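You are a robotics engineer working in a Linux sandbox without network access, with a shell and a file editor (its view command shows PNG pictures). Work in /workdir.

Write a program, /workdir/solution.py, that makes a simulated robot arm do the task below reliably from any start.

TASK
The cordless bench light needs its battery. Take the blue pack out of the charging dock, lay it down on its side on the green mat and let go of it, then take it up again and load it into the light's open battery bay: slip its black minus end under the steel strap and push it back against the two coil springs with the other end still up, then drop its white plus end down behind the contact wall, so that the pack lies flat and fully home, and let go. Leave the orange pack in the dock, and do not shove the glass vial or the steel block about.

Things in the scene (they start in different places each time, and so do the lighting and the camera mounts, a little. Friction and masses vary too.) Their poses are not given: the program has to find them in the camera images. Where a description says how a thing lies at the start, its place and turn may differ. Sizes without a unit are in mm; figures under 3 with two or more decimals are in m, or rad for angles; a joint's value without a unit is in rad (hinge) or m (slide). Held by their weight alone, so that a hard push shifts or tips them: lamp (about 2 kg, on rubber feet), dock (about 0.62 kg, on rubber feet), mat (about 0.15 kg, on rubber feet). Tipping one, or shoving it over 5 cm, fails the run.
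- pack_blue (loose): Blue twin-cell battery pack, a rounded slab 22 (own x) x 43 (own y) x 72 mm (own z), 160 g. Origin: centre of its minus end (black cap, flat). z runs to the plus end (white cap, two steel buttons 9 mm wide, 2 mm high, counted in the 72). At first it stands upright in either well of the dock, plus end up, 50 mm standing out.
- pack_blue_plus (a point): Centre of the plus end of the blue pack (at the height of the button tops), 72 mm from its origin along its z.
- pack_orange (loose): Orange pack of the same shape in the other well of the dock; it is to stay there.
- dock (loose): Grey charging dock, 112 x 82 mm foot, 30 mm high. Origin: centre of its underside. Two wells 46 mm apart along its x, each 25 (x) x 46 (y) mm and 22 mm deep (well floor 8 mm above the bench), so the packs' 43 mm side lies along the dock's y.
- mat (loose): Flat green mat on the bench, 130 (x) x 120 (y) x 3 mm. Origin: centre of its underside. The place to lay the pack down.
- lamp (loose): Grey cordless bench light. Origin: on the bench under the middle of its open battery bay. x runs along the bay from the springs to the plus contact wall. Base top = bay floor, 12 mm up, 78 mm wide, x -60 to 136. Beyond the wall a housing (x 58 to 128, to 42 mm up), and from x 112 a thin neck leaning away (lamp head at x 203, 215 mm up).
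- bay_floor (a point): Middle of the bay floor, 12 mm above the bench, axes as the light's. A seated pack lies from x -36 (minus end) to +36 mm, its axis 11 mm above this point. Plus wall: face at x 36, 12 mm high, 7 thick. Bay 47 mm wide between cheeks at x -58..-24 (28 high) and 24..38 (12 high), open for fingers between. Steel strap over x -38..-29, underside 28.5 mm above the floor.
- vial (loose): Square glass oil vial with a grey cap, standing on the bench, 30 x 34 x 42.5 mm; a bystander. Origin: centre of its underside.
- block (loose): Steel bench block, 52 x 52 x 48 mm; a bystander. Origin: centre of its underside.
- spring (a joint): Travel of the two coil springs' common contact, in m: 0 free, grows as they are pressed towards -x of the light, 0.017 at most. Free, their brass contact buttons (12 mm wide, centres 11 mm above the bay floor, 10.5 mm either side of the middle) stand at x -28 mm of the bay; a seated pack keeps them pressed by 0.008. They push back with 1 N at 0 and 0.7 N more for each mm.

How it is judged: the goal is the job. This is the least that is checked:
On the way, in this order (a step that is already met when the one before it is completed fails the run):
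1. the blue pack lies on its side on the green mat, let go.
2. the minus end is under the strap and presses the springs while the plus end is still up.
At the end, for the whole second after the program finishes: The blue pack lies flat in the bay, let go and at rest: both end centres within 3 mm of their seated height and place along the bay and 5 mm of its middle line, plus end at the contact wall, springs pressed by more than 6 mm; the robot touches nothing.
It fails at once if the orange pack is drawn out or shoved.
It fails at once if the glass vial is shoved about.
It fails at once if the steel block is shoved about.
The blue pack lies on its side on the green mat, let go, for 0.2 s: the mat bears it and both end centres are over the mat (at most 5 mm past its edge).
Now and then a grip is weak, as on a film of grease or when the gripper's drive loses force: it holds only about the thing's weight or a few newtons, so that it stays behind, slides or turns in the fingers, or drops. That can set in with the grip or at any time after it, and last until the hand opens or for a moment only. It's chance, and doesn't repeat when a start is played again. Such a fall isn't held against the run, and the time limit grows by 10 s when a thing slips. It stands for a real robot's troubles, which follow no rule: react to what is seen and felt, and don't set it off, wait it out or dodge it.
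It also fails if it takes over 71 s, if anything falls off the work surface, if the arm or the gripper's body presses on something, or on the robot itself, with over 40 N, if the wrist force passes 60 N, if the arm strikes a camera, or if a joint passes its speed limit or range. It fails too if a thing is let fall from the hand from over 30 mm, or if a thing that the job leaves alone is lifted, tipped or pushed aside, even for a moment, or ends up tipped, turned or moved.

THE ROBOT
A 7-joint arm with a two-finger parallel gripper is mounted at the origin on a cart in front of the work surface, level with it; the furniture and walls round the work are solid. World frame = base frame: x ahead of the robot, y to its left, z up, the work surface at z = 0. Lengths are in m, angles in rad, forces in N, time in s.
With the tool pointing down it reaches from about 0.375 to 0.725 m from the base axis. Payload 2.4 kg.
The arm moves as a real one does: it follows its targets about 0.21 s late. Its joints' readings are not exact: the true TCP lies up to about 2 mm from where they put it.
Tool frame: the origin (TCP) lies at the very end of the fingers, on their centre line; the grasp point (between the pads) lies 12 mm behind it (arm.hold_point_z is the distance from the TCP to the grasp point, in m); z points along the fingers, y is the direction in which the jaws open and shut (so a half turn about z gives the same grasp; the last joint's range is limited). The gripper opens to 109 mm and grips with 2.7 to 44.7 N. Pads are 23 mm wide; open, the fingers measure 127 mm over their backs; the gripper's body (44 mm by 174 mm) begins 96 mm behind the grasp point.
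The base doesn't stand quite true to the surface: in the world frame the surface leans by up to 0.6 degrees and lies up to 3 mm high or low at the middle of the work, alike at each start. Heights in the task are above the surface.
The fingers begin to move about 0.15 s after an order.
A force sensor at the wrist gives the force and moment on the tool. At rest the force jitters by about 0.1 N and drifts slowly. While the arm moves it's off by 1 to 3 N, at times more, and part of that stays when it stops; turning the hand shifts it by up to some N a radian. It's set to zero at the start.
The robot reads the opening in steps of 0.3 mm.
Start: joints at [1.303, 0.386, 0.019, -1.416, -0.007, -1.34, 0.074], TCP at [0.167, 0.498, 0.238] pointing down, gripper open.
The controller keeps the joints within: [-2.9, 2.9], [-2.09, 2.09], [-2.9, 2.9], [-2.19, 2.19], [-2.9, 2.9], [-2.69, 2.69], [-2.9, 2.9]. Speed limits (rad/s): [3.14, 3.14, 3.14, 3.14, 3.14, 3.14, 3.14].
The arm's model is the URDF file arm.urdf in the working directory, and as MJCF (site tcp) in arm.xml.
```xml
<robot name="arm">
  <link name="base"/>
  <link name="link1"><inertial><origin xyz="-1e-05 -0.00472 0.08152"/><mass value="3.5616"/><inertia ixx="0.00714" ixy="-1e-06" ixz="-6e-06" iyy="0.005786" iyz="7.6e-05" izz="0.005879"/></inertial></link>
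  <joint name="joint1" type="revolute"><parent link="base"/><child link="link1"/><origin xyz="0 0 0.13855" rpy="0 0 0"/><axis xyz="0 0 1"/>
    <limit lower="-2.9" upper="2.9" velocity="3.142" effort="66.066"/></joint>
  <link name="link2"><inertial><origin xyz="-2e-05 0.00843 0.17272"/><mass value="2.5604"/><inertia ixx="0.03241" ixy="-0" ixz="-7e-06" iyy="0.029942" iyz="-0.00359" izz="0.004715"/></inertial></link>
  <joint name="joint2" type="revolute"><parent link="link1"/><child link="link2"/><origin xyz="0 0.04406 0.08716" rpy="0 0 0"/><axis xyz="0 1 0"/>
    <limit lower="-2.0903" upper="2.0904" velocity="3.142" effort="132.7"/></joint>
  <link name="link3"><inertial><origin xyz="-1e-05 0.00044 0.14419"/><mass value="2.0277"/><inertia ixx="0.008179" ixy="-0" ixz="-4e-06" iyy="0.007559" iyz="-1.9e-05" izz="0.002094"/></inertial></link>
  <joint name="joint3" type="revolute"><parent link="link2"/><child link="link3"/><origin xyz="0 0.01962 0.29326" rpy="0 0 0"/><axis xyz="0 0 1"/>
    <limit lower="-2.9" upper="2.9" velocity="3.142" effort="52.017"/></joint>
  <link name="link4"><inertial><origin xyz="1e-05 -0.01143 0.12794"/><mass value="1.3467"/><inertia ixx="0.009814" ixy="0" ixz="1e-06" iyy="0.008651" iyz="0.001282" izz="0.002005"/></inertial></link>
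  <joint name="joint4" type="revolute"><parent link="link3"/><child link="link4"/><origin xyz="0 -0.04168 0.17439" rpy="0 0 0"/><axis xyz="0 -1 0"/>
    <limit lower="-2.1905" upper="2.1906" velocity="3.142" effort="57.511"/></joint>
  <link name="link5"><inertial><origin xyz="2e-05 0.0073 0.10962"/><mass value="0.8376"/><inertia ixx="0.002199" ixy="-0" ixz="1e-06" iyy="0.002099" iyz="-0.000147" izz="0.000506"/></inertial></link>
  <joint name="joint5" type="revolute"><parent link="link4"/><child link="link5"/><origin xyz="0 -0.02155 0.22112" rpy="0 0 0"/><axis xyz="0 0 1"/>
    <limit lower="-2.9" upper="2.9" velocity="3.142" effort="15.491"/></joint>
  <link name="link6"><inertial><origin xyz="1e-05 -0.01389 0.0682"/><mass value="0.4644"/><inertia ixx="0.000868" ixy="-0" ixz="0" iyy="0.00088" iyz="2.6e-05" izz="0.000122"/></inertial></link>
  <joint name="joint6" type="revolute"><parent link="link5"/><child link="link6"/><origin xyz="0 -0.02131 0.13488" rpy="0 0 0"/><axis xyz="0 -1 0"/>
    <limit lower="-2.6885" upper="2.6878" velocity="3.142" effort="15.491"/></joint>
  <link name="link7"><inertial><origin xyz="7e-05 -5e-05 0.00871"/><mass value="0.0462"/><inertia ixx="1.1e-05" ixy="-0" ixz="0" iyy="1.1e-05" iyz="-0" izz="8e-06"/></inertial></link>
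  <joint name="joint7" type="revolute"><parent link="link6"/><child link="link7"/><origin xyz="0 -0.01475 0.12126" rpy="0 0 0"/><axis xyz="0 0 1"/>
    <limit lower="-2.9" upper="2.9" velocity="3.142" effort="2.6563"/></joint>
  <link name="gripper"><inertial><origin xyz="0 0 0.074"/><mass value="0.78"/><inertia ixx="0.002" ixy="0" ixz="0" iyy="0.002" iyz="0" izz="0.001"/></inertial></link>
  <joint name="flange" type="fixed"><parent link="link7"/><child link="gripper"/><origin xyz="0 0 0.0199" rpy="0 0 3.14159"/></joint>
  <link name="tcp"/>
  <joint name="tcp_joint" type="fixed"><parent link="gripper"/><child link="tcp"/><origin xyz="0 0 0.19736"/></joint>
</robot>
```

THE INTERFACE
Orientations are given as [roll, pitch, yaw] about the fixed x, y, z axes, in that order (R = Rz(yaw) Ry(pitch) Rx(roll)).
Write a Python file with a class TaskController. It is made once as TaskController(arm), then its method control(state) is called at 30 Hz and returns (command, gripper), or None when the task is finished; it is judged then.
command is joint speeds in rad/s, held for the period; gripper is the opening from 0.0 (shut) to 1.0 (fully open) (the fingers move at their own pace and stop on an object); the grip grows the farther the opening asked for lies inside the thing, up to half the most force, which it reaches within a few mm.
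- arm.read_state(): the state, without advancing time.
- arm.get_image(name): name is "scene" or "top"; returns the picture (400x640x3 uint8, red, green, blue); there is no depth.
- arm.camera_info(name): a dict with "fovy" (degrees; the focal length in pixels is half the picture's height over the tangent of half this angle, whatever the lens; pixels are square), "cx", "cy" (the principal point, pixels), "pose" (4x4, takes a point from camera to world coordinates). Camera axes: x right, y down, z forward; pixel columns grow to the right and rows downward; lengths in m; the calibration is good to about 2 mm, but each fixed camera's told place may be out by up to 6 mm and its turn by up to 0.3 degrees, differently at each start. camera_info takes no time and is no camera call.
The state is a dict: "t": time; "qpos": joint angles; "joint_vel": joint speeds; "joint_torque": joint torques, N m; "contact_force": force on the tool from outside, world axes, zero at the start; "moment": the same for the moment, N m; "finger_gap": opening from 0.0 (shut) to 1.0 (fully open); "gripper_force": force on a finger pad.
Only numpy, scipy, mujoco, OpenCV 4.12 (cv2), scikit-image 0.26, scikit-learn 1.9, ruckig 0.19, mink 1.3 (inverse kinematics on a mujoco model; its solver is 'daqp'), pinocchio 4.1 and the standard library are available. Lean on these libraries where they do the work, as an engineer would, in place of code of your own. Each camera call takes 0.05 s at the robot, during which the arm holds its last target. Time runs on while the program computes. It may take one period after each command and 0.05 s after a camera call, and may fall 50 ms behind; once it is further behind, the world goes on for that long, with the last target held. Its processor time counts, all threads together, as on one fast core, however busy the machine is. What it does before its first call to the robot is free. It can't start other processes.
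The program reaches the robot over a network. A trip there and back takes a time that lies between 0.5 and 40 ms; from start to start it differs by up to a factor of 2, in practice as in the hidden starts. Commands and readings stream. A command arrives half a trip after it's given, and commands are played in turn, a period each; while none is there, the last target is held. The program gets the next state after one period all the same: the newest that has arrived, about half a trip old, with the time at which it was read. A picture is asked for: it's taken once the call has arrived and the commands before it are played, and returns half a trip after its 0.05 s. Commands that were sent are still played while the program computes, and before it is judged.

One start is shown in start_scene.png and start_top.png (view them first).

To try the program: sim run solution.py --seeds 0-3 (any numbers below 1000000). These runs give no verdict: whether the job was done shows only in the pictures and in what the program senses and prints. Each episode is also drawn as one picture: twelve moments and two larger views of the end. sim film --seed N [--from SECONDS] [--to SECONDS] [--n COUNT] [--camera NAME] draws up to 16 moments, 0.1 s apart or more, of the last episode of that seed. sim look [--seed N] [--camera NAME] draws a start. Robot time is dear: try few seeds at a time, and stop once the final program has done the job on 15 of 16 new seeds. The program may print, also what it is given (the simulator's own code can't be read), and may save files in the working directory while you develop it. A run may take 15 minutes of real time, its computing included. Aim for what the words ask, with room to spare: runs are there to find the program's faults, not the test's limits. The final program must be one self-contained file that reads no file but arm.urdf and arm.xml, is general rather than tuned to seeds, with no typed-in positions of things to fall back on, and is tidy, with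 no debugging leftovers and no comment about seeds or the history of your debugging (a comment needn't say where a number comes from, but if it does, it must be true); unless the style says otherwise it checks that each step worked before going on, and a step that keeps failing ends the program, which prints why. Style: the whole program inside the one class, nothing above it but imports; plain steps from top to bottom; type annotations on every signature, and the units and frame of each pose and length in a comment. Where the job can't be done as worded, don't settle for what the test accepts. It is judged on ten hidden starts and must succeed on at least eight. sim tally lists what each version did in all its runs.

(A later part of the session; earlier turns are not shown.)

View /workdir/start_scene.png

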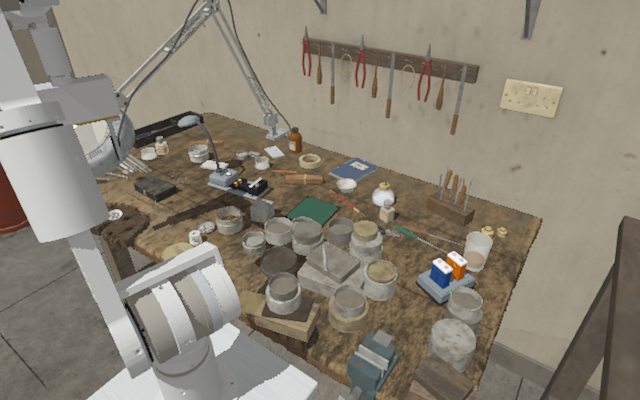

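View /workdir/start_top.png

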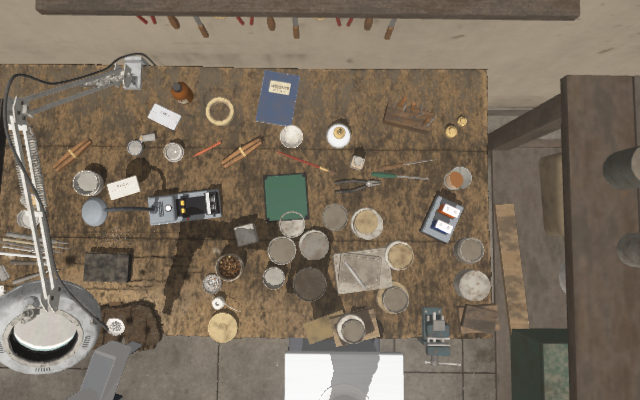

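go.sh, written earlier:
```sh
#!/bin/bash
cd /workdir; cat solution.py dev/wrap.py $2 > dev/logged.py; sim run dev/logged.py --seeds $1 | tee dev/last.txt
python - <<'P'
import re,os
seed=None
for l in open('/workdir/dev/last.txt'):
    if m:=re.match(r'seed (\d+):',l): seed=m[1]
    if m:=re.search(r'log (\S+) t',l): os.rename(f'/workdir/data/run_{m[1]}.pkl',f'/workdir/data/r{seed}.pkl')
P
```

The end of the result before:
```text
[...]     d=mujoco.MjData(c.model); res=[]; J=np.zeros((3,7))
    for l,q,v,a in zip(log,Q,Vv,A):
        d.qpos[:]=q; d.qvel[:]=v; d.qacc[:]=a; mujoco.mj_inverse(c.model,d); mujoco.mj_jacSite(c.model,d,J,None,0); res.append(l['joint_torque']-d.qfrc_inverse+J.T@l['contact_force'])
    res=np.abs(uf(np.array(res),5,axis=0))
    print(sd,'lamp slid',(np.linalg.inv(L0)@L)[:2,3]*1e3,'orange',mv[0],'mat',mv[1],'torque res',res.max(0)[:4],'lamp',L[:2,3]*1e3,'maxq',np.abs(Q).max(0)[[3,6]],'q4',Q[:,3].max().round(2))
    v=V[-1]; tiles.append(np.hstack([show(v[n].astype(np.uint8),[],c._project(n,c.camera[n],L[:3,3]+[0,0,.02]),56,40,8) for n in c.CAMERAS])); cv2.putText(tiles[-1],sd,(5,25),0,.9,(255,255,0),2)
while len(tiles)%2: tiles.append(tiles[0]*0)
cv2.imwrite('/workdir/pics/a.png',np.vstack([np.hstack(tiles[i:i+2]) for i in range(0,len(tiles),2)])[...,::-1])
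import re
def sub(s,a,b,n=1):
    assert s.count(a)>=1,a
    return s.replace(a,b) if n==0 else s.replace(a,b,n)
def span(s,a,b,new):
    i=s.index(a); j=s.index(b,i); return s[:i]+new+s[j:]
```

```bash
cd /workdir && sed -n 260,288p solution.py; dev/go.sh 3,5 2>&1 | tail -60; python dev/sum.py 3 5; cat dev/rl.py
```

```text
            yield from self._rest()
            self._zero_force()
            x, push, lead = -0.015, 0.0, 0.0  # lamp x asked for
            for tick in range(150):
                x -= min(0.002 * tick, 0.014, 0.0035 * (8.4 - push)) * self.PERIOD
                z = np.interp(x, [-0.042, -0.026], [0.0, 0.002])
                yield self._follow(self._in_bay(x, z, np.interp(x, [-0.042, -0.015], [12, 16.5])))
                push, lead = self._bay_force()[0], self._lead()
                if push > 7.2 or not -0.0045 < lead < (0.008 if push > 5.5 else 0.005):
                    break
            print("push", tick, push, lead, self._bay_force())
            if push > 7.2 and lead > -0.0045:
                return True
            if lead > 0:
                print("The pack slid in the fingers, or the light gave way.")
                return False

            # The moment about the vertical tells which cheek is in the way.
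            print("The minus end was blocked.")
            aside = 0.0025 * np.sign(self._moment()[2])  # lamp y
            yield from self._move(self._in_bay(-0.015, 0.0025, 16.5), speed=0.03)
            self.lamp = self.lamp @ self._pose([0, aside, 0])
        return False

    def _drop_plus_end(self) -> Steps:
        """Lowers the plus end behind the wall with the springs held pressed; True once the pack
        bears on the floor. Should it land on the wall, the push grows until it slides off."""
        x, z, tilt = self._bay_place(self.joints)  # as asked for
        for tick in range(170):
seed 3: ran (41.73 s, 1.3 s of it while the program computed)
  peaks (forces smoothed over 0.04 s; joint_speed as a share of its limit): {'wrist_N': 11.12, 'joint_speed': 0.74}
  printed:
    slip? 0.992 0.9
    mat rise 0.00019912837074761644
    finds [(-22, 0.28), (77, 0.92)] [-153.  -73.   14. -219. -101.   14.]
    slip? 1.012 0.899
    floor True -4.2661889036453224e-05
    push 61 7.287509741383886 -0.0012020622970291411 [ 7.28750974 -1.2586145   2.88764616]
    down 56 -0.00038286963291523854 0.9962277233838183 4.0972966651654785e-05 [ 8.15021005 -0.74701526  6.18497111]
    wall True -0.03641497922560753 -0.03795328445074742 [2.71216971 1.14569447 6.66862148]
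    finds [(47, 0.83), (36, 0.77), (44, 0.81)] [-37.   2.  23.  35.   2.  23.]
    The pack is seated in the bay.
    log 0.47950 t 39.9
seed 5: ran (41.13 s, 1.11 s of it while the program computed)
  peaks (forces smoothed over 0.04 s; joint_speed as a share of its limit): {'wrist_N': 10.5, 'joint_speed': 0.74}
  printed:
    slip? 1.006 0.909
    mat rise 0.0010107103797871416
    finds [(-33, 0.18), (74, 0.91)] [-147. -110.   15. -205. -153.   15.]
    slip? 1.01 0.926
    floor True 0.0007331368818451495
    push 57 7.329211118438823 -0.0013033822984682003 [ 7.32921112 -1.03441098  3.1180455 ]
    down 58 -0.0002190926240299134 0.7317724071415523 -0.0033466131694342358 [ 9.14022664 -0.95196123  5.89614324]
    wall True -0.034392187366050084 -0.036062350618925376 [2.82165301 1.69901785 7.24871012]
    finds [(47, 0.86)] [-38.  -2.  23.  34.  -2.  27.]
    The pack is seated in the bay.
    log 0.45459 t 39.6
seed 3 drawn, picture: /workdir/pics/film_19_3.png
seed 5 drawn, picture: /workdir/pics/film_19_5.png
2 run
3 lamp slid [-1.4  0.3] orange [-0.2 -0.3] mat [ 0.0 -0.0] torque res [3.0 6.7 1.6 2.5] lamp [487.5 398.5] maxq [1.8 2.3] q4 -0.79
5 lamp slid [-0.0 -0.4] orange [-0.1  0.0] mat [-0.0 -0.0] torque res [3.3 6.7 2.2 3.2] lamp [480.4 408.1] maxq [1.8 2.3] q4 -0.85
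import sys; sys.path.insert(0,'/workdir')
from t1 import *
np.set_printoptions(precision=1,suppress=True,linewidth=200,floatmode='fixed')
def open_run(seed):
    R=pickle.load(open(f'/workdir/data/r{seed}.pkl','rb'))
    c=TC(Arm({'state':R['log'][0],**{n+'_info':R['info'][n] for n in R['info']}}))
    for v in R['views']:
        for n in c.CAMERAS: v[n]=v[n].astype(np.float32)
    return R,c
if __name__=='__main__':
    R,c=open_run(sys.argv[1]); mode=sys.argv[2]
    if mode=='steps':
        last=None
        for l in R['log']:
            w=l['where'][1:3]
            if w!=last: print(round(l['t'],2),*w,c._tool(l['qpos'])[:3,3]*1e3,l['contact_force'],round(l['finger_gap']*109,1),round(l['gripper_force'],1))
            last=w
    if mode=='t':
        for l in R['log'][::int(sys.argv[5])]:
            if float(sys.argv[3])<=l['t']<=float(sys.argv[4]):
                c.tool_error=l['err']; T=c._tool(l['qpos']); W=c._tool(l['want']); c.state=l; c.lamp=l['lamp']; c.held=l['held']; inb=any('_load:' in w for w in l['where']); Rl=c.lamp[:3,:3] if inb else np.eye(3)
                print('%.2f'%l['t'],l['where'][-2:-1],np.array(c._bay_place(l['qpos']))*[1e3,1e3,1] if inb else T[:3,3]*1e3,'e',(W-T)[:3,3]@Rl*1e3,'F',l['contact_force']@Rl,'M',l['moment']@Rl*100,round(l['finger_gap']*109,1),round(l['gripper_force'],1))
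    if mode=='fits':
        o=[]
        for s in R['snaps']:
            c.camera=s['camera']; v=R['views'][s['i']]; P=s['pose']
            print(round(s['t'],1),s['i'],len(s['shape']),P[:3,3]*1e3,'x',np.degrees(P[:3,0]),'z',np.degrees(P[:3,2]),'d',(P-s['guess'])[:3,3]*1e3)
            o.append(ov(c,v,s['shape'],P,s['others']+[(v['hand'],v['tool'])],64,52,5))
        while len(o)%3: o.append(o[0]*0)
        cv2.imwrite('/workdir/pics/a.png',np.vstack([np.hstack(o[i:i+3]) for i in range(0,len(o),3)])[...,::-1])
```

View /workdir/pics/film_19_3.png

View /workdir/pics/a.png

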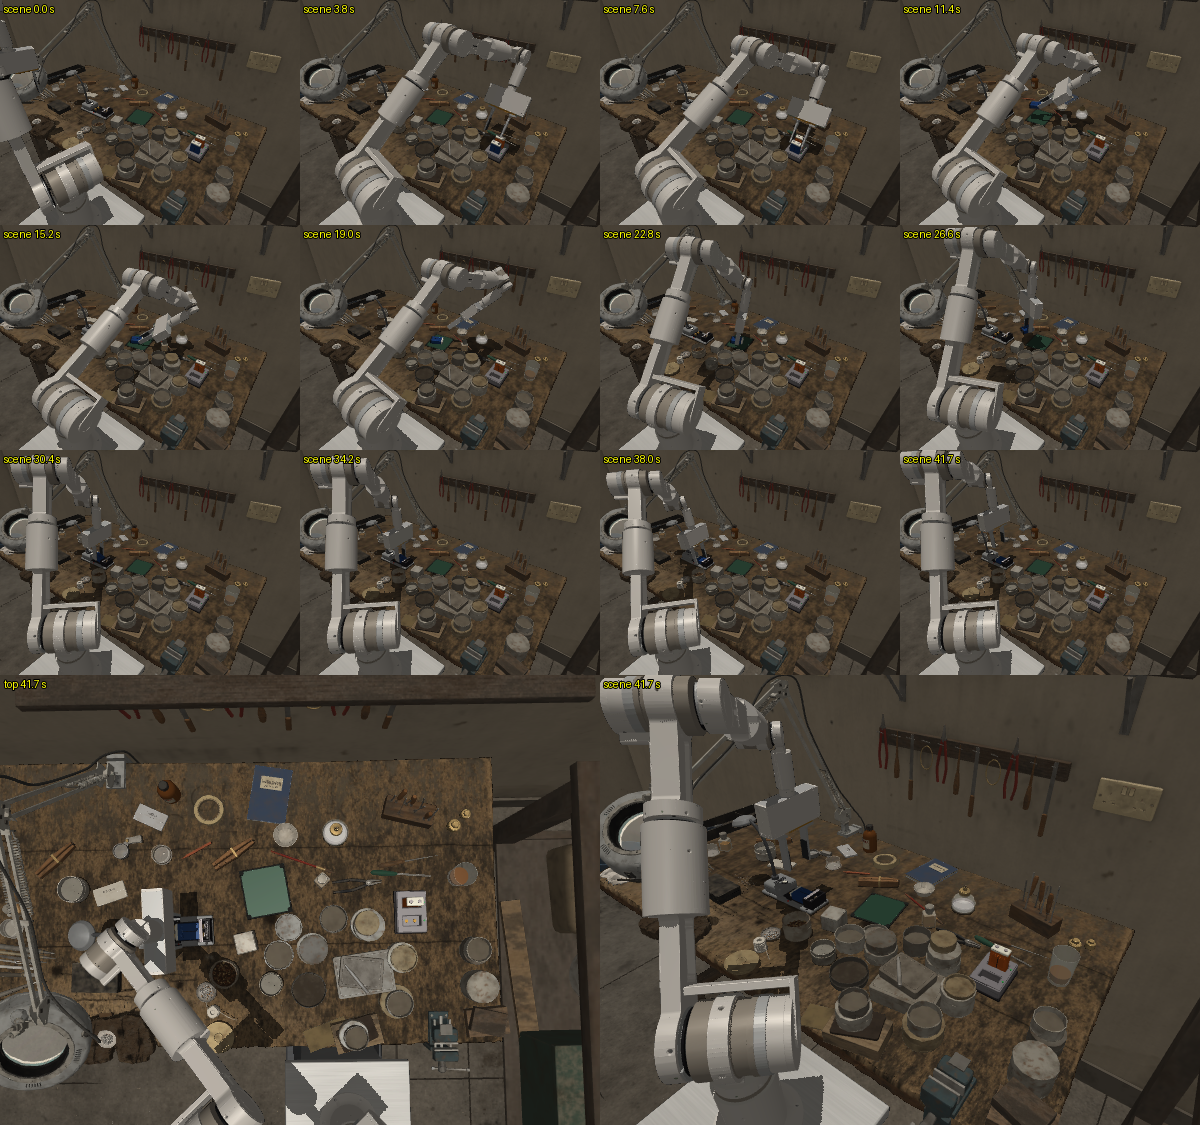

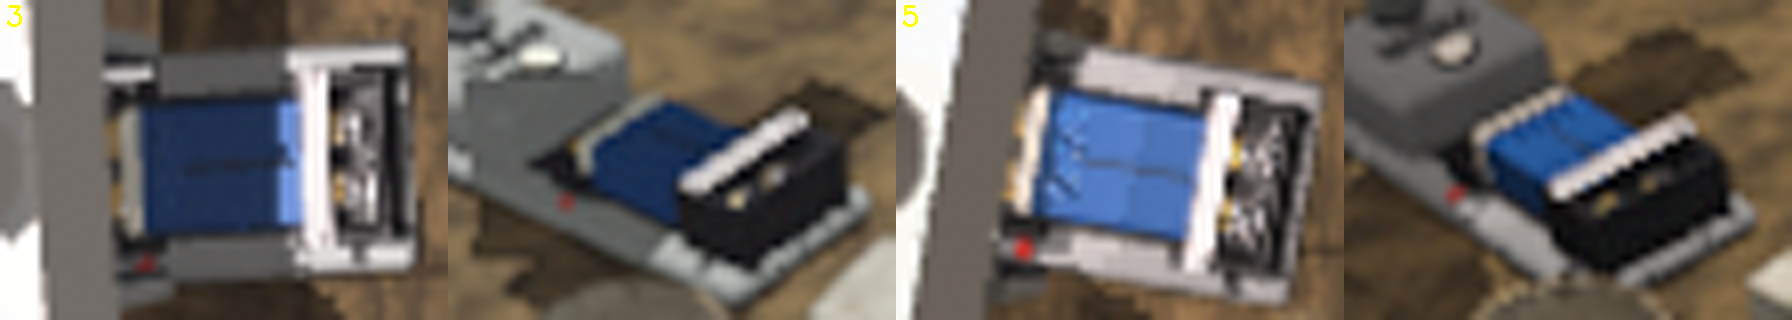

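```bash
cd /workdir && cat > dev/loose.py <<'E'

_B2 = TaskController
class TaskController(_B2):
    """Loosens the commanded grip once, from the first entry into WHERE until the hand opens."""
    armed=True; loose=None
    def control(s,st):
        r=super().control(st)
        if r is None: return r
        w=' '.join(s.log[-1]['where'])
        if s.armed and WHERE in w:
            s.since=getattr(s,'since',st['t'])
            if st['t']-s.since>=DELAY: s.armed=False; s.loose=st['finger_gap']+OFF/109; s.t0=st['t']; print('loosened',st['t'])
        if s.loose is not None:
            if r[1]>s.loose or st['t']-s.t0>LAST: s.loose=None
            else: r=(r[0],s.loose)
        return r
E
(cat dev/loose.py; echo "WHERE='_hook_under_strap'; DELAY=0.3; OFF=0.0; LAST=99") > dev/x.py; dev/go.sh 6 dev/x.py 2>&1 | tail -40; python dev/sum.py 6;  python dev/rl.py 6 steps | tail -50
```

```text
seed 6: ran (70.82 s, 1.85 s of it while the program computed)
  peaks (forces smoothed over 0.04 s; joint_speed as a share of its limit): {'wrist_N': 6.68, 'joint_speed': 0.74}
  printed:
    slip? 1.004 0.909
    mat rise 0.0031380006182832364
    finds [(-32, 0.17), (73, 0.9)] [-187.  -79.   17. -253. -107.   17.]
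    The pack did not come along.
    finds [(-34, 0.14), (34, 0.77), (35, 0.78)] [-188.  -79.   17. -255. -106.   17.]
    slip? 0.988 0.912
    floor True 0.0029304177702097964
    loosened 39.4333
    push 77 5.854936583791922 0.008052173469617285 [ 5.85493658 -1.43503405  1.52946951]
    The pack slid in the fingers, or the light gave way.
    finds [(59, 0.89)] [-15.   1.  23.  55.   1.  40.]
    slip? 1.005 0.786
    mat rise -0.00022999983602316285
    finds [(-34, 0.14), (63, 0.89)] [-273.  -95.   14. -202. -107.   14.]
    slip? 0.967 0.896
    log 0.46238 t 69.5
seed 6 drawn, picture: /workdir/pics/film_20_6.png
1 run
6 lamp slid [0.0 0.1] orange [-0.5 -0.3] mat [-0.2 -0.1] torque res [2.8 7.3 2.3 2.4] lamp [496.9 412.4] maxq [1.7 2.3] q4 -0.29
22.71 _pick:172 _rest:937 [574.0 185.6  16.2] [-0.4 -1.9 -0.5] 62.9 0.0
23.18 _pick:175 _set_gap:932 [574.3 185.2  13.6] [-0.3 -2.3 -0.1] 62.9 0.0
23.91 _pick:175 _set_gap:933 [572.8 184.8  13.5] [-1.0 -2.4  1.0] 43.0 22.4
24.21 _pick:187 _move:900 [572.8 184.8  13.5] [-0.9 -2.5  0.8] 43.0 11.2
25.27 _pick:189 _wait:946 [574.7 184.7  55.0] [-0.3 -2.4  0.1] 28.9 0.0
25.41 _pick:194 _let_go:357 [574.4 184.9  57.4] [-0.2 -2.1 -0.2] 28.9 0.0
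25.51 _pick:194 _let_go:358 [574.3 185.0  58.0] [-0.1 -2.3 -0.3] 28.9 0.0
26.27 _pick:194 _let_go:362 [574.2 185.1  58.5] [-0.1 -2.2 -0.3] 62.9 0.0
27.11 _find_pack:566 _stop_and_look:661 [574.7 185.3 117.5] [-0.3 -1.7  0.0] 62.9 0.0
27.57 _pick:161 _move:900 [574.2 185.1 124.7] [-0.1 -2.1 -0.1] 62.9 0.0
29.35 _pick:164 _stop_and_look:661 [571.1 184.3  60.9] [-0.2 -1.8 -0.9] 62.9 0.0
29.82 _pick:167 _move:900 [572.5 184.6  53.8] [-0.1 -2.4 -0.2] 62.9 0.0
31.02 _pick:172 _rest:937 [572.3 184.8  16.2] [-0.2 -2.3 -0.2] 62.9 0.0
31.48 _pick:175 _set_gap:932 [572.4 184.8  13.6] [-0.3 -2.2 -0.0] 62.9 0.0
32.22 _pick:175 _set_gap:933 [572.4 184.8  13.5] [-0.5 -2.3 -0.0] 43.0 22.3
32.52 _pick:187 _move:900 [572.4 184.8  13.5] [-0.4 -2.2  0.1] 43.0 22.3
33.58 _pick:189 _wait:946 [572.6 184.3  55.0] [-0.5 -2.3 -1.3] 43.0 22.3
33.72 _load:227 _move:900 [572.4 184.6  57.3] [-0.6 -2.3 -1.5] 43.0 22.3
36.28 _load:229 _stop_and_look:661 [498.2 441.1  68.7] [-0.5 -0.2 -1.8] 43.0 22.3
36.75 _load:238 _feel_floor:245 [498.4 441.5  66.7] [-0.3  0.0 -1.6] 43.0 22.3
39.1 _load:238 _hook_under_strap:259 [498.9 434.3  33.0] [-1.2  0.5  3.5] 43.0 22.3
39.93 _load:238 _hook_under_strap:260 [498.0 431.3  33.7] [-0.2  0.3 -1.5] 43.0 4.3
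40.4 _load:238 _hook_under_strap:266 [498.2 432.2  34.5] [-0.4  0.2 -1.4] 43.0 4.3
43.0 _load:240 _let_go:357 [496.6 409.1  30.2] [1.4 6.0 0.3] 43.0 3.0
43.1 _load:240 _let_go:358 [495.8 408.4  29.6] [1.2 5.7 0.2] 43.0 3.0
43.87 _load:240 _let_go:362 [496.4 399.8  28.2] [-0.4  0.3  0.0] 62.9 0.0
44.8 _find_pack:566 _stop_and_look:661 [497.6 416.2 119.2] [ 0.3  0.1 -0.1] 62.9 0.0
45.27 _lay_on_mat:149 _pick:161 [497.2 418.8 128.2] [-0.1  0.0 -0.1] 62.9 0.0
46.85 _lay_on_mat:149 _pick:164 [495.3 421.5  73.8] [-0.0  0.1 -0.3] 62.9 0.0
47.32 _lay_on_mat:149 _pick:167 [496.2 422.4  67.9] [-0.4 -0.1 -0.1] 62.9 0.0
48.57 _lay_on_mat:149 _pick:172 [496.2 422.1  30.5] [-0.3  0.4 -0.0] 62.9 0.0
49.03 _lay_on_mat:149 _pick:175 [496.2 422.3  27.8] [-0.4  0.2  0.0] 62.9 0.0
50.07 _lay_on_mat:149 _pick:187 [496.1 422.2  27.7] [-0.7 -0.1  0.6] 43.0 22.3
51.13 _lay_on_mat:149 _pick:189 [495.6 423.0  69.2] [-0.1  0.8 -1.5] 43.0 22.3
51.27 _lay_on_mat:150 _set_down:207 [494.6 424.0  71.5] [-0.1  0.1 -1.8] 43.0 22.3
53.57 _lay_on_mat:150 _set_down:209 [573.4 156.6  80.0] [-0.3  0.4 -1.4] 43.0 22.3
54.03 _lay_on_mat:150 _set_down:216 [574.8 156.3  73.6] [-0.2  0.0 -1.8] 43.0 22.3
56.91 _lay_on_mat:150 _set_down:222 [574.4 156.4  13.3] [-0.4  0.0  2.3] 43.0 22.3
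58.67 _lay_on_mat:151 _find_pack:566 [577.3 170.2  93.1] [-0.1 -0.8  0.5] 62.9 0.0
59.14 _pick:161 _move:900 [577.1 172.6 101.6] [-0.2  0.1 -0.4] 62.9 0.0
61.18 _pick:164 _stop_and_look:661 [577.9 170.2  62.4] [-0.0 -0.0 -0.0] 62.9 0.0
61.65 _pick:167 _move:900 [579.9 170.6  53.6] [-0.3  0.1  0.0] 62.9 0.0
62.85 _pick:172 _rest:937 [580.0 170.0  16.0] [-0.1 -0.0  0.2] 62.9 0.0
63.32 _pick:175 _set_gap:932 [579.9 170.7  13.4] [-0.1  0.0 -0.2] 62.9 0.0
64.05 _pick:175 _set_gap:933 [578.9 170.6  13.2] [-0.8  0.4 -0.3] 43.0 22.3
64.35 _pick:187 _move:900 [578.9 170.6  13.2] [-0.8  0.2 -0.2] 43.0 22.3
65.42 _pick:189 _wait:946 [579.8 171.1  54.8] [-0.2  0.1 -1.7] 43.0 22.3
65.55 _load:227 _move:900 [579.8 170.9  57.1] [-0.3 -0.2 -2.0] 43.0 22.3
67.95 _load:229 _stop_and_look:661 [498.8 438.4  70.6] [-0.2  0.3 -1.3] 43.0 22.3
68.42 _load:238 _feel_floor:245 [498.8 439.1  69.5] [-0.3  0.3 -1.4] 43.0 22.3
```

```bash
cd /workdir && python dev/rl.py 6 t 23.6 25.4 2; python dev/rl.py 6 t 39.4 44 5; python dev/rl.py 6 steps | head -24; sim tally
```

```text
23.61 ['_pick:175'] [574.4 185.0  13.5] e [-0.0  0.1 -0.0] F [-0.4 -2.3  0.2] M [-16.0  -2.5   8.6] 52.5 0.0
23.68 ['_pick:175'] [574.4 184.9  13.5] e [-0.0  0.1  0.0] F [-0.4 -2.4  0.1] M [-16.6  -2.7   8.6] 49.2 0.0
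23.74 ['_pick:175'] [574.3 184.9  13.5] e [ 0.1  0.1 -0.0] F [-0.6 -2.6  0.0] M [-19.2   0.5   8.9] 45.9 0.1
23.81 ['_pick:175'] [572.9 184.7  13.5] e [1.5 0.4 0.0] F [-1.4 -2.5  1.3] M [-17.7  16.3  11.6] 43.0 22.1
23.88 ['_pick:175'] [572.9 184.6  13.5] e [1.5 0.4 0.0] F [-1.1 -2.4  1.2] M [-19.6  16.0  11.7] 43.0 22.4
23.94 ['_set_gap:933'] [572.9 184.7  13.5] e [1.5 0.4 0.0] F [-0.9 -2.5  1.0] M [-18.1  16.8  11.7] 43.0 22.4
24.01 ['_set_gap:933'] [572.9 184.6  13.5] e [1.5 0.4 0.0] F [-1.0 -2.4  1.0] M [-18.7  16.7  11.3] 43.0 22.4
24.07 ['_set_gap:933'] [572.9 184.7  13.5] e [1.5 0.4 0.0] F [-1.0 -2.4  0.9] M [-19.8  16.1  11.5] 43.0 11.7
24.14 ['_set_gap:933'] [572.9 184.6  13.5] e [1.5 0.4 0.0] F [-1.0 -2.4  0.9] M [-19.5  15.8  11.5] 43.0 11.2
24.21 ['_pick:187'] [572.9 184.7  13.5] e [1.5 0.4 0.1] F [-0.9 -2.5  0.8] M [-20.7  15.3  10.6] 43.0 11.2
24.27 ['_pick:187'] [572.9 184.7  13.5] e [1.5 0.4 0.3] F [-1.1 -2.4  0.9] M [-19.3  16.3  11.4] 43.0 11.2
24.34 ['_pick:187'] [572.9 184.7  13.5] e [1.5 0.4 1.3] F [-0.9 -2.5  1.0] M [-20.0  16.8  11.5] 43.0 11.2
24.41 ['_pick:187'] [572.9 184.7  13.5] e [1.5 0.4 3.5] F [-1.1 -2.5  0.9] M [-19.7  16.6  11.2] 43.0 11.2
24.48 ['_pick:187'] [572.9 184.6  13.5] e [1.5 0.4 6.9] F [-0.8 -2.5  0.6] M [-19.3  10.7  12.2] 43.0 11.2
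24.54 ['_pick:187'] [572.9 184.6  13.5] e [ 1.5  0.4 11.1] F [-0.3 -2.3  0.4] M [-17.2  -0.4  11.3] 43.0 11.2
24.61 ['_pick:187'] [572.8 184.7  13.9] e [ 1.6  0.4 15.4] F [ 0.4 -1.6 -1.6] M [-18.2 -14.2   6.8] 43.0 11.2
24.68 ['_pick:187'] [572.4 184.7  16.6] e [ 1.9  0.3 17.3] F [-0.4 -1.9 -1.9] M [-18.0  -2.8   7.6] 43.0 11.2
24.74 ['_pick:187'] [572.5 184.8  20.8] e [ 1.9  0.2 17.8] F [-1.2 -2.3 -1.4] M [-20.5  -1.2   9.0] 43.0 11.2
24.81 ['_pick:187'] [572.5 185.0  25.7] e [ 1.9  0.0 17.6] F [-1.4 -2.4 -0.9] M [-19.8  -0.7   9.8] 42.7 11.2
24.88 ['_pick:187'] [573.1 185.2  31.0] e [ 1.3 -0.2 16.9] F [-0.2 -2.6 -0.2] M [-19.8  -3.4   9.5] 34.6 0.0
24.94 ['_pick:187'] [574.8 185.6  35.9] e [-0.4 -0.6 16.1] F [ 0.6 -2.3 -0.2] M [-15.4  -5.4   8.6] 30.4 0.0
25.01 ['_pick:187'] [574.8 185.4  40.7] e [-0.5 -0.4 14.6] F [-0.8 -2.4 -0.5] M [-17.3  -2.9   8.9] 29.2 0.0
25.07 ['_pick:187'] [574.8 185.1  45.3] e [-0.5 -0.1 12.1] F [ 0.1 -1.7 -0.1] M [-15.9  -3.5   8.9] 29.2 0.0
25.14 ['_pick:187'] [574.9 184.8  49.3] e [-0.5  0.2  8.9] F [ 0.1 -2.0  0.1] M [-16.4  -3.4   7.9] 28.9 0.0
25.21 ['_pick:187'] [574.9 184.6  52.6] e [-0.5  0.4  5.9] F [-0.0 -1.9  0.3] M [-15.7  -3.2   8.3] 28.9 0.0
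25.27 ['_pick:189'] [574.9 184.6  55.0] e [-0.5  0.5  3.5] F [-0.3 -2.4  0.1] M [-16.2  -2.1   7.7] 28.9 0.0
25.34 ['_pick:189'] [574.7 184.7  56.5] e [-0.3  0.4  2.0] F [-0.2 -2.3  0.1] M [-17.2  -2.4   8.3] 28.9 0.0
39.47 ['_hook_under_strap:259'] [-12.9  -0.1  17.1] e [-1.0  0.2  1.1] F [0.6 0.7 4.4] M [13.3  5.8 -0.5] 43.0 22.3
39.63 ['_hook_under_strap:259'] [-13.4   0.1  17.0] e [-1.2  0.4  1.8] F [1.2 0.7 2.3] M [ 8.4 -8.0 -2.3] 43.0 22.3
39.80 ['_hook_under_strap:259'] [-16.2   0.4  16.5] e [ 1.2 -0.9  2.1] F [ 0.2  0.6 -1.2] M [ 4.1 10.7 -0.2] 43.0 4.3
39.97 ['_rest:937'] [-16.0   1.2  16.5] e [ 1.0 -0.3  1.3] F [ 0.2  0.2 -1.5] M [ 1.0 10.5 -0.2] 43.0 4.3
40.13 ['_rest:937'] [-15.4   1.7  16.5] e [ 0.4 -0.3  0.9] F [ 0.1  0.2 -1.3] M [ 0.8 10.7 -0.0] 43.0 4.3
40.30 ['_rest:937'] [-15.2   1.8  16.5] e [ 0.2 -0.2  0.7] F [ 0.2  0.5 -1.3] M [1.0 9.4 0.1] 43.0 4.3
40.47 ['_load:238'] [-15.2   1.9  16.5] e [-0.0 -0.2  0.1] F [ 0.1  0.5 -1.4] M [ 0.5 11.7 -0.5] 43.0 4.3
40.63 ['_load:238'] [-15.3   1.9  16.4] e [-1.5 -0.1 -0.1] F [ 0.3  0.4 -1.4] M [ 1.5  8.9 -0.4] 43.0 4.3
40.80 ['_load:238'] [-16.2   2.0  16.3] e [-2.9  0.2 -0.3] F [ 0.1  0.3 -1.5] M [1.9 9.7 0.1] 43.0 4.3
40.97 ['_load:238'] [-18.1   2.2  16.0] e [-3.2  0.2 -0.6] F [ 0.1  0.3 -1.5] M [ 1.2  8.7 -0.4] 43.0 4.3
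41.13 ['_load:238'] [-20.3   2.5  15.6] e [-3.4  0.3 -0.8] F [ 0.2  0.3 -1.8] M [ 1.5  8.5 -0.2] 43.0 4.3
41.30 ['_load:238'] [-22.5   2.7  15.2] e [-3.5  0.4 -1.1] F [ 0.2  0.3 -1.7] M [1.6 7.8 0.1] 43.0 4.3
41.47 ['_load:238'] [-23.6   2.9  15.0] e [-4.8  0.6 -1.7] F [ 1.1  0.7 -1.4] M [  7.1 -12.0  -1.1] 43.0 4.2
41.63 ['_load:238'] [-25.2   2.9  14.7] e [-5.4  0.8 -2.0] F [ 2.4  0.2 -0.8] M [ -1.9 -38.1  -2.2] 43.0 4.3
41.80 ['_load:238'] [-27.4   2.6  14.3] e [-5.6  0.7 -2.0] F [ 3.7 -0.3  0.4] M [ -9.8 -67.3  -0.6] 43.0 4.3
41.97 ['_load:238'] [-29.6   2.0  13.9] e [-5.7  0.4 -1.7] F [ 5.2 -0.2  0.5] M [-14.9 -98.6  -0.8] 43.0 4.3
42.13 ['_load:238'] [-31.3   1.6  13.6] e [-5.7  0.2 -1.5] F [ 6.2 -0.4  0.9] M [ -16.5 -120.7   -0.7] 43.0 3.8
42.30 ['_load:238'] [-32.4   1.5  13.4] e [-5.7  0.2 -1.5] F [ 7.1 -0.7  0.5] M [ -22.5 -133.4   -0.1] 43.0 3.5
42.47 ['_load:238'] [-35.1   1.1  13.0] e [-4.6  0.2 -1.2] F [ 5.4 -0.6  0.3] M [ -17.9 -106.8   -1.1] 43.0 3.0
42.63 ['_load:238'] [-36.1   0.9  12.8] e [-5.2  0.2 -1.3] F [ 5.9 -0.7  0.1] M [ -20.5 -118.5    0.0] 43.0 3.0
42.80 ['_load:238'] [-37.5   0.7  12.5] e [-5.2  0.1 -1.0] F [ 6.1 -1.0 -0.1] M [ -22.3 -121.1   -0.4] 43.0 3.0
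42.97 ['_load:238'] [-39.0   0.3  12.4] e [-5.2  0.1 -0.6] F [ 5.9 -1.0 -0.1] M [ -28.3 -119.8   -0.5] 43.0 3.0
43.13 ['_let_go:358'] [-40.3  -0.5  12.2] e [-3.9 -0.8  0.3] F [ 5.9 -0.9  0.6] M [ -24.5 -120.9   -0.3] 43.0 3.0
43.30 ['_let_go:358'] [-40.5  -0.6  12.2] e [-3.7 -0.9  0.5] F [ 6.2 -1.0  1.8] M [ -21.9 -125.3    0.3] 43.0 3.1
43.47 ['_let_go:358'] [-41.8  -0.6  12.0] e [-2.5 -1.1  0.6] F [ 1.3 -0.9  0.6] M [-12.0 -14.6   1.1] 43.5 0.3
43.63 ['_set_gap:933'] [-47.6  -1.4  11.7] e [3.2 1.7 1.5] F [ 1.2 -0.2 -0.1] M [-17.9 -22.5  -3.4] 53.7 0.6
43.80 ['_set_gap:933'] [-48.3  -1.4  11.7] e [3.9 1.5 1.6] F [0.5 0.1 0.1] M [-1.8 -0.3  0.2] 62.6 0.0
43.97 ['_let_go:362'] [-48.4  -1.3  11.6] e [4.3 0.2 3.4] F [0.0 0.3 0.0] M [ 0.3  1.4 -0.2] 62.9 0.0
0.0 _survey:138 _move:900 [163.1 498.3 237.2] [0.0 0.0 0.0] 108.9 0.0
2.13 _survey:139 _stop_and_look:661 [544.2 -82.4 138.4] [ 0.7 -1.1 -0.2] 60.0 0.0
2.6 _lay_on_mat:149 _pick:161 [552.1 -87.0 135.9] [ 0.7 -1.2  0.0] 60.0 0.0
4.63 _lay_on_mat:149 _pick:164 [ 562.6 -218.6  106.5] [-0.1 -1.6 -0.4] 62.9 0.0
5.1 _lay_on_mat:149 _pick:167 [ 563.0 -219.7  104.0] [ 0.0 -1.5 -0.6] 62.9 0.0
6.27 _lay_on_mat:149 _pick:172 [ 562.8 -220.6   68.2] [ 0.1 -1.3 -0.1] 62.9 0.0
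6.73 _lay_on_mat:149 _pick:175 [ 562.8 -220.7   65.3] [ 0.1 -1.5 -0.6] 62.9 0.0
7.77 _lay_on_mat:149 _pick:187 [ 562.7 -220.6   65.2] [ 0.2 -1.4 -0.3] 43.0 22.3
8.83 _lay_on_mat:149 _pick:189 [ 562.8 -220.7  106.5] [ 0.3 -1.5 -2.0] 43.0 22.3
8.97 _lay_on_mat:150 _set_down:207 [ 562.8 -220.7  109.0] [ 0.3 -1.4 -2.2] 43.0 22.3
11.67 _lay_on_mat:150 _set_down:209 [575.4 170.8  90.8] [-0.2 -0.4 -0.7] 43.0 22.3
12.13 _lay_on_mat:150 _set_down:216 [577.7 171.7  81.2] [-0.9 -0.1 -0.2] 43.0 22.3
14.63 _lay_on_mat:150 _set_down:222 [577.9 171.8  23.9] [-1.0 -0.1  1.9] 43.0 22.3
16.4 _lay_on_mat:151 _find_pack:566 [599.0 105.6  73.0] [-0.3 -0.9  1.6] 62.9 0.0
17.47 _pick:161 _move:900 [600.9 102.1  79.3] [-0.6  0.2  1.1] 62.9 0.0
21.03 _pick:164 _stop_and_look:661 [572.8 184.2  61.7] [-0.6 -2.9 -0.9] 62.9 0.0
21.5 _pick:167 _move:900 [574.3 184.7  53.7] [-0.3 -2.3  0.1] 62.9 0.0
22.71 _pick:172 _rest:937 [574.0 185.6  16.2] [-0.4 -1.9 -0.5] 62.9 0.0
23.18 _pick:175 _set_gap:932 [574.3 185.2  13.6] [-0.3 -2.3 -0.1] 62.9 0.0
23.91 _pick:175 _set_gap:933 [572.8 184.8  13.5] [-1.0 -2.4  1.0] 43.0 22.4
24.21 _pick:187 _move:900 [572.8 184.8  13.5] [-0.9 -2.5  0.8] 43.0 11.2
25.27 _pick:189 _wait:946 [574.7 184.7  55.0] [-0.3 -2.4  0.1] 28.9 0.0
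25.41 _pick:194 _let_go:357 [574.4 184.9  57.4] [-0.2 -2.1 -0.2] 28.9 0.0
25.51 _pick:194 _let_go:358 [574.3 185.0  58.0] [-0.1 -2.3 -0.3] 28.9 0.0
version 1, dev/cap.py: 8 runs, on seeds 0-7; peak wrist force 0 N, highest fall 0 mm, largest shift of a thing to be left alone 0 mm
version 2, dev/ex1.py: 1 runs, on seeds 0; peak wrist force 1 N, highest fall 0 mm, largest shift of a thing to be left alone 0 mm
version 3, dev/logged.py: 1 runs, on seeds 0; peak wrist force 9 N, highest fall 1 mm, largest shift of a thing to be left alone 0 mm
version 4, dev/logged.py: 1 runs, on seeds 0; peak wrist force 10 N, highest fall 1 mm, largest shift of a thing to be left alone 0 mm
version 5, dev/logged.py: 2 runs, on seeds 0-1; peak wrist force 11 N, highest fall 0 mm, largest shift of a thing to be left alone 0 mm
version 6, dev/logged.py: 4 runs, on seeds 2-5; peak wrist force 32 N, highest fall 44 mm, largest shift of a thing to be left alone 72 mm
version 7, dev/logged.py: 2 runs, on seeds 3,5; peak wrist force 11 N, highest fall 0 mm, largest shift of a thing to be left alone 0 mm
version 8, dev/logged.py: 1 runs, on seeds 6; peak wrist force 7 N, highest fall 0 mm, largest shift of a thing to be left alone 0 mm
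The program as it stands hasn't run.
```

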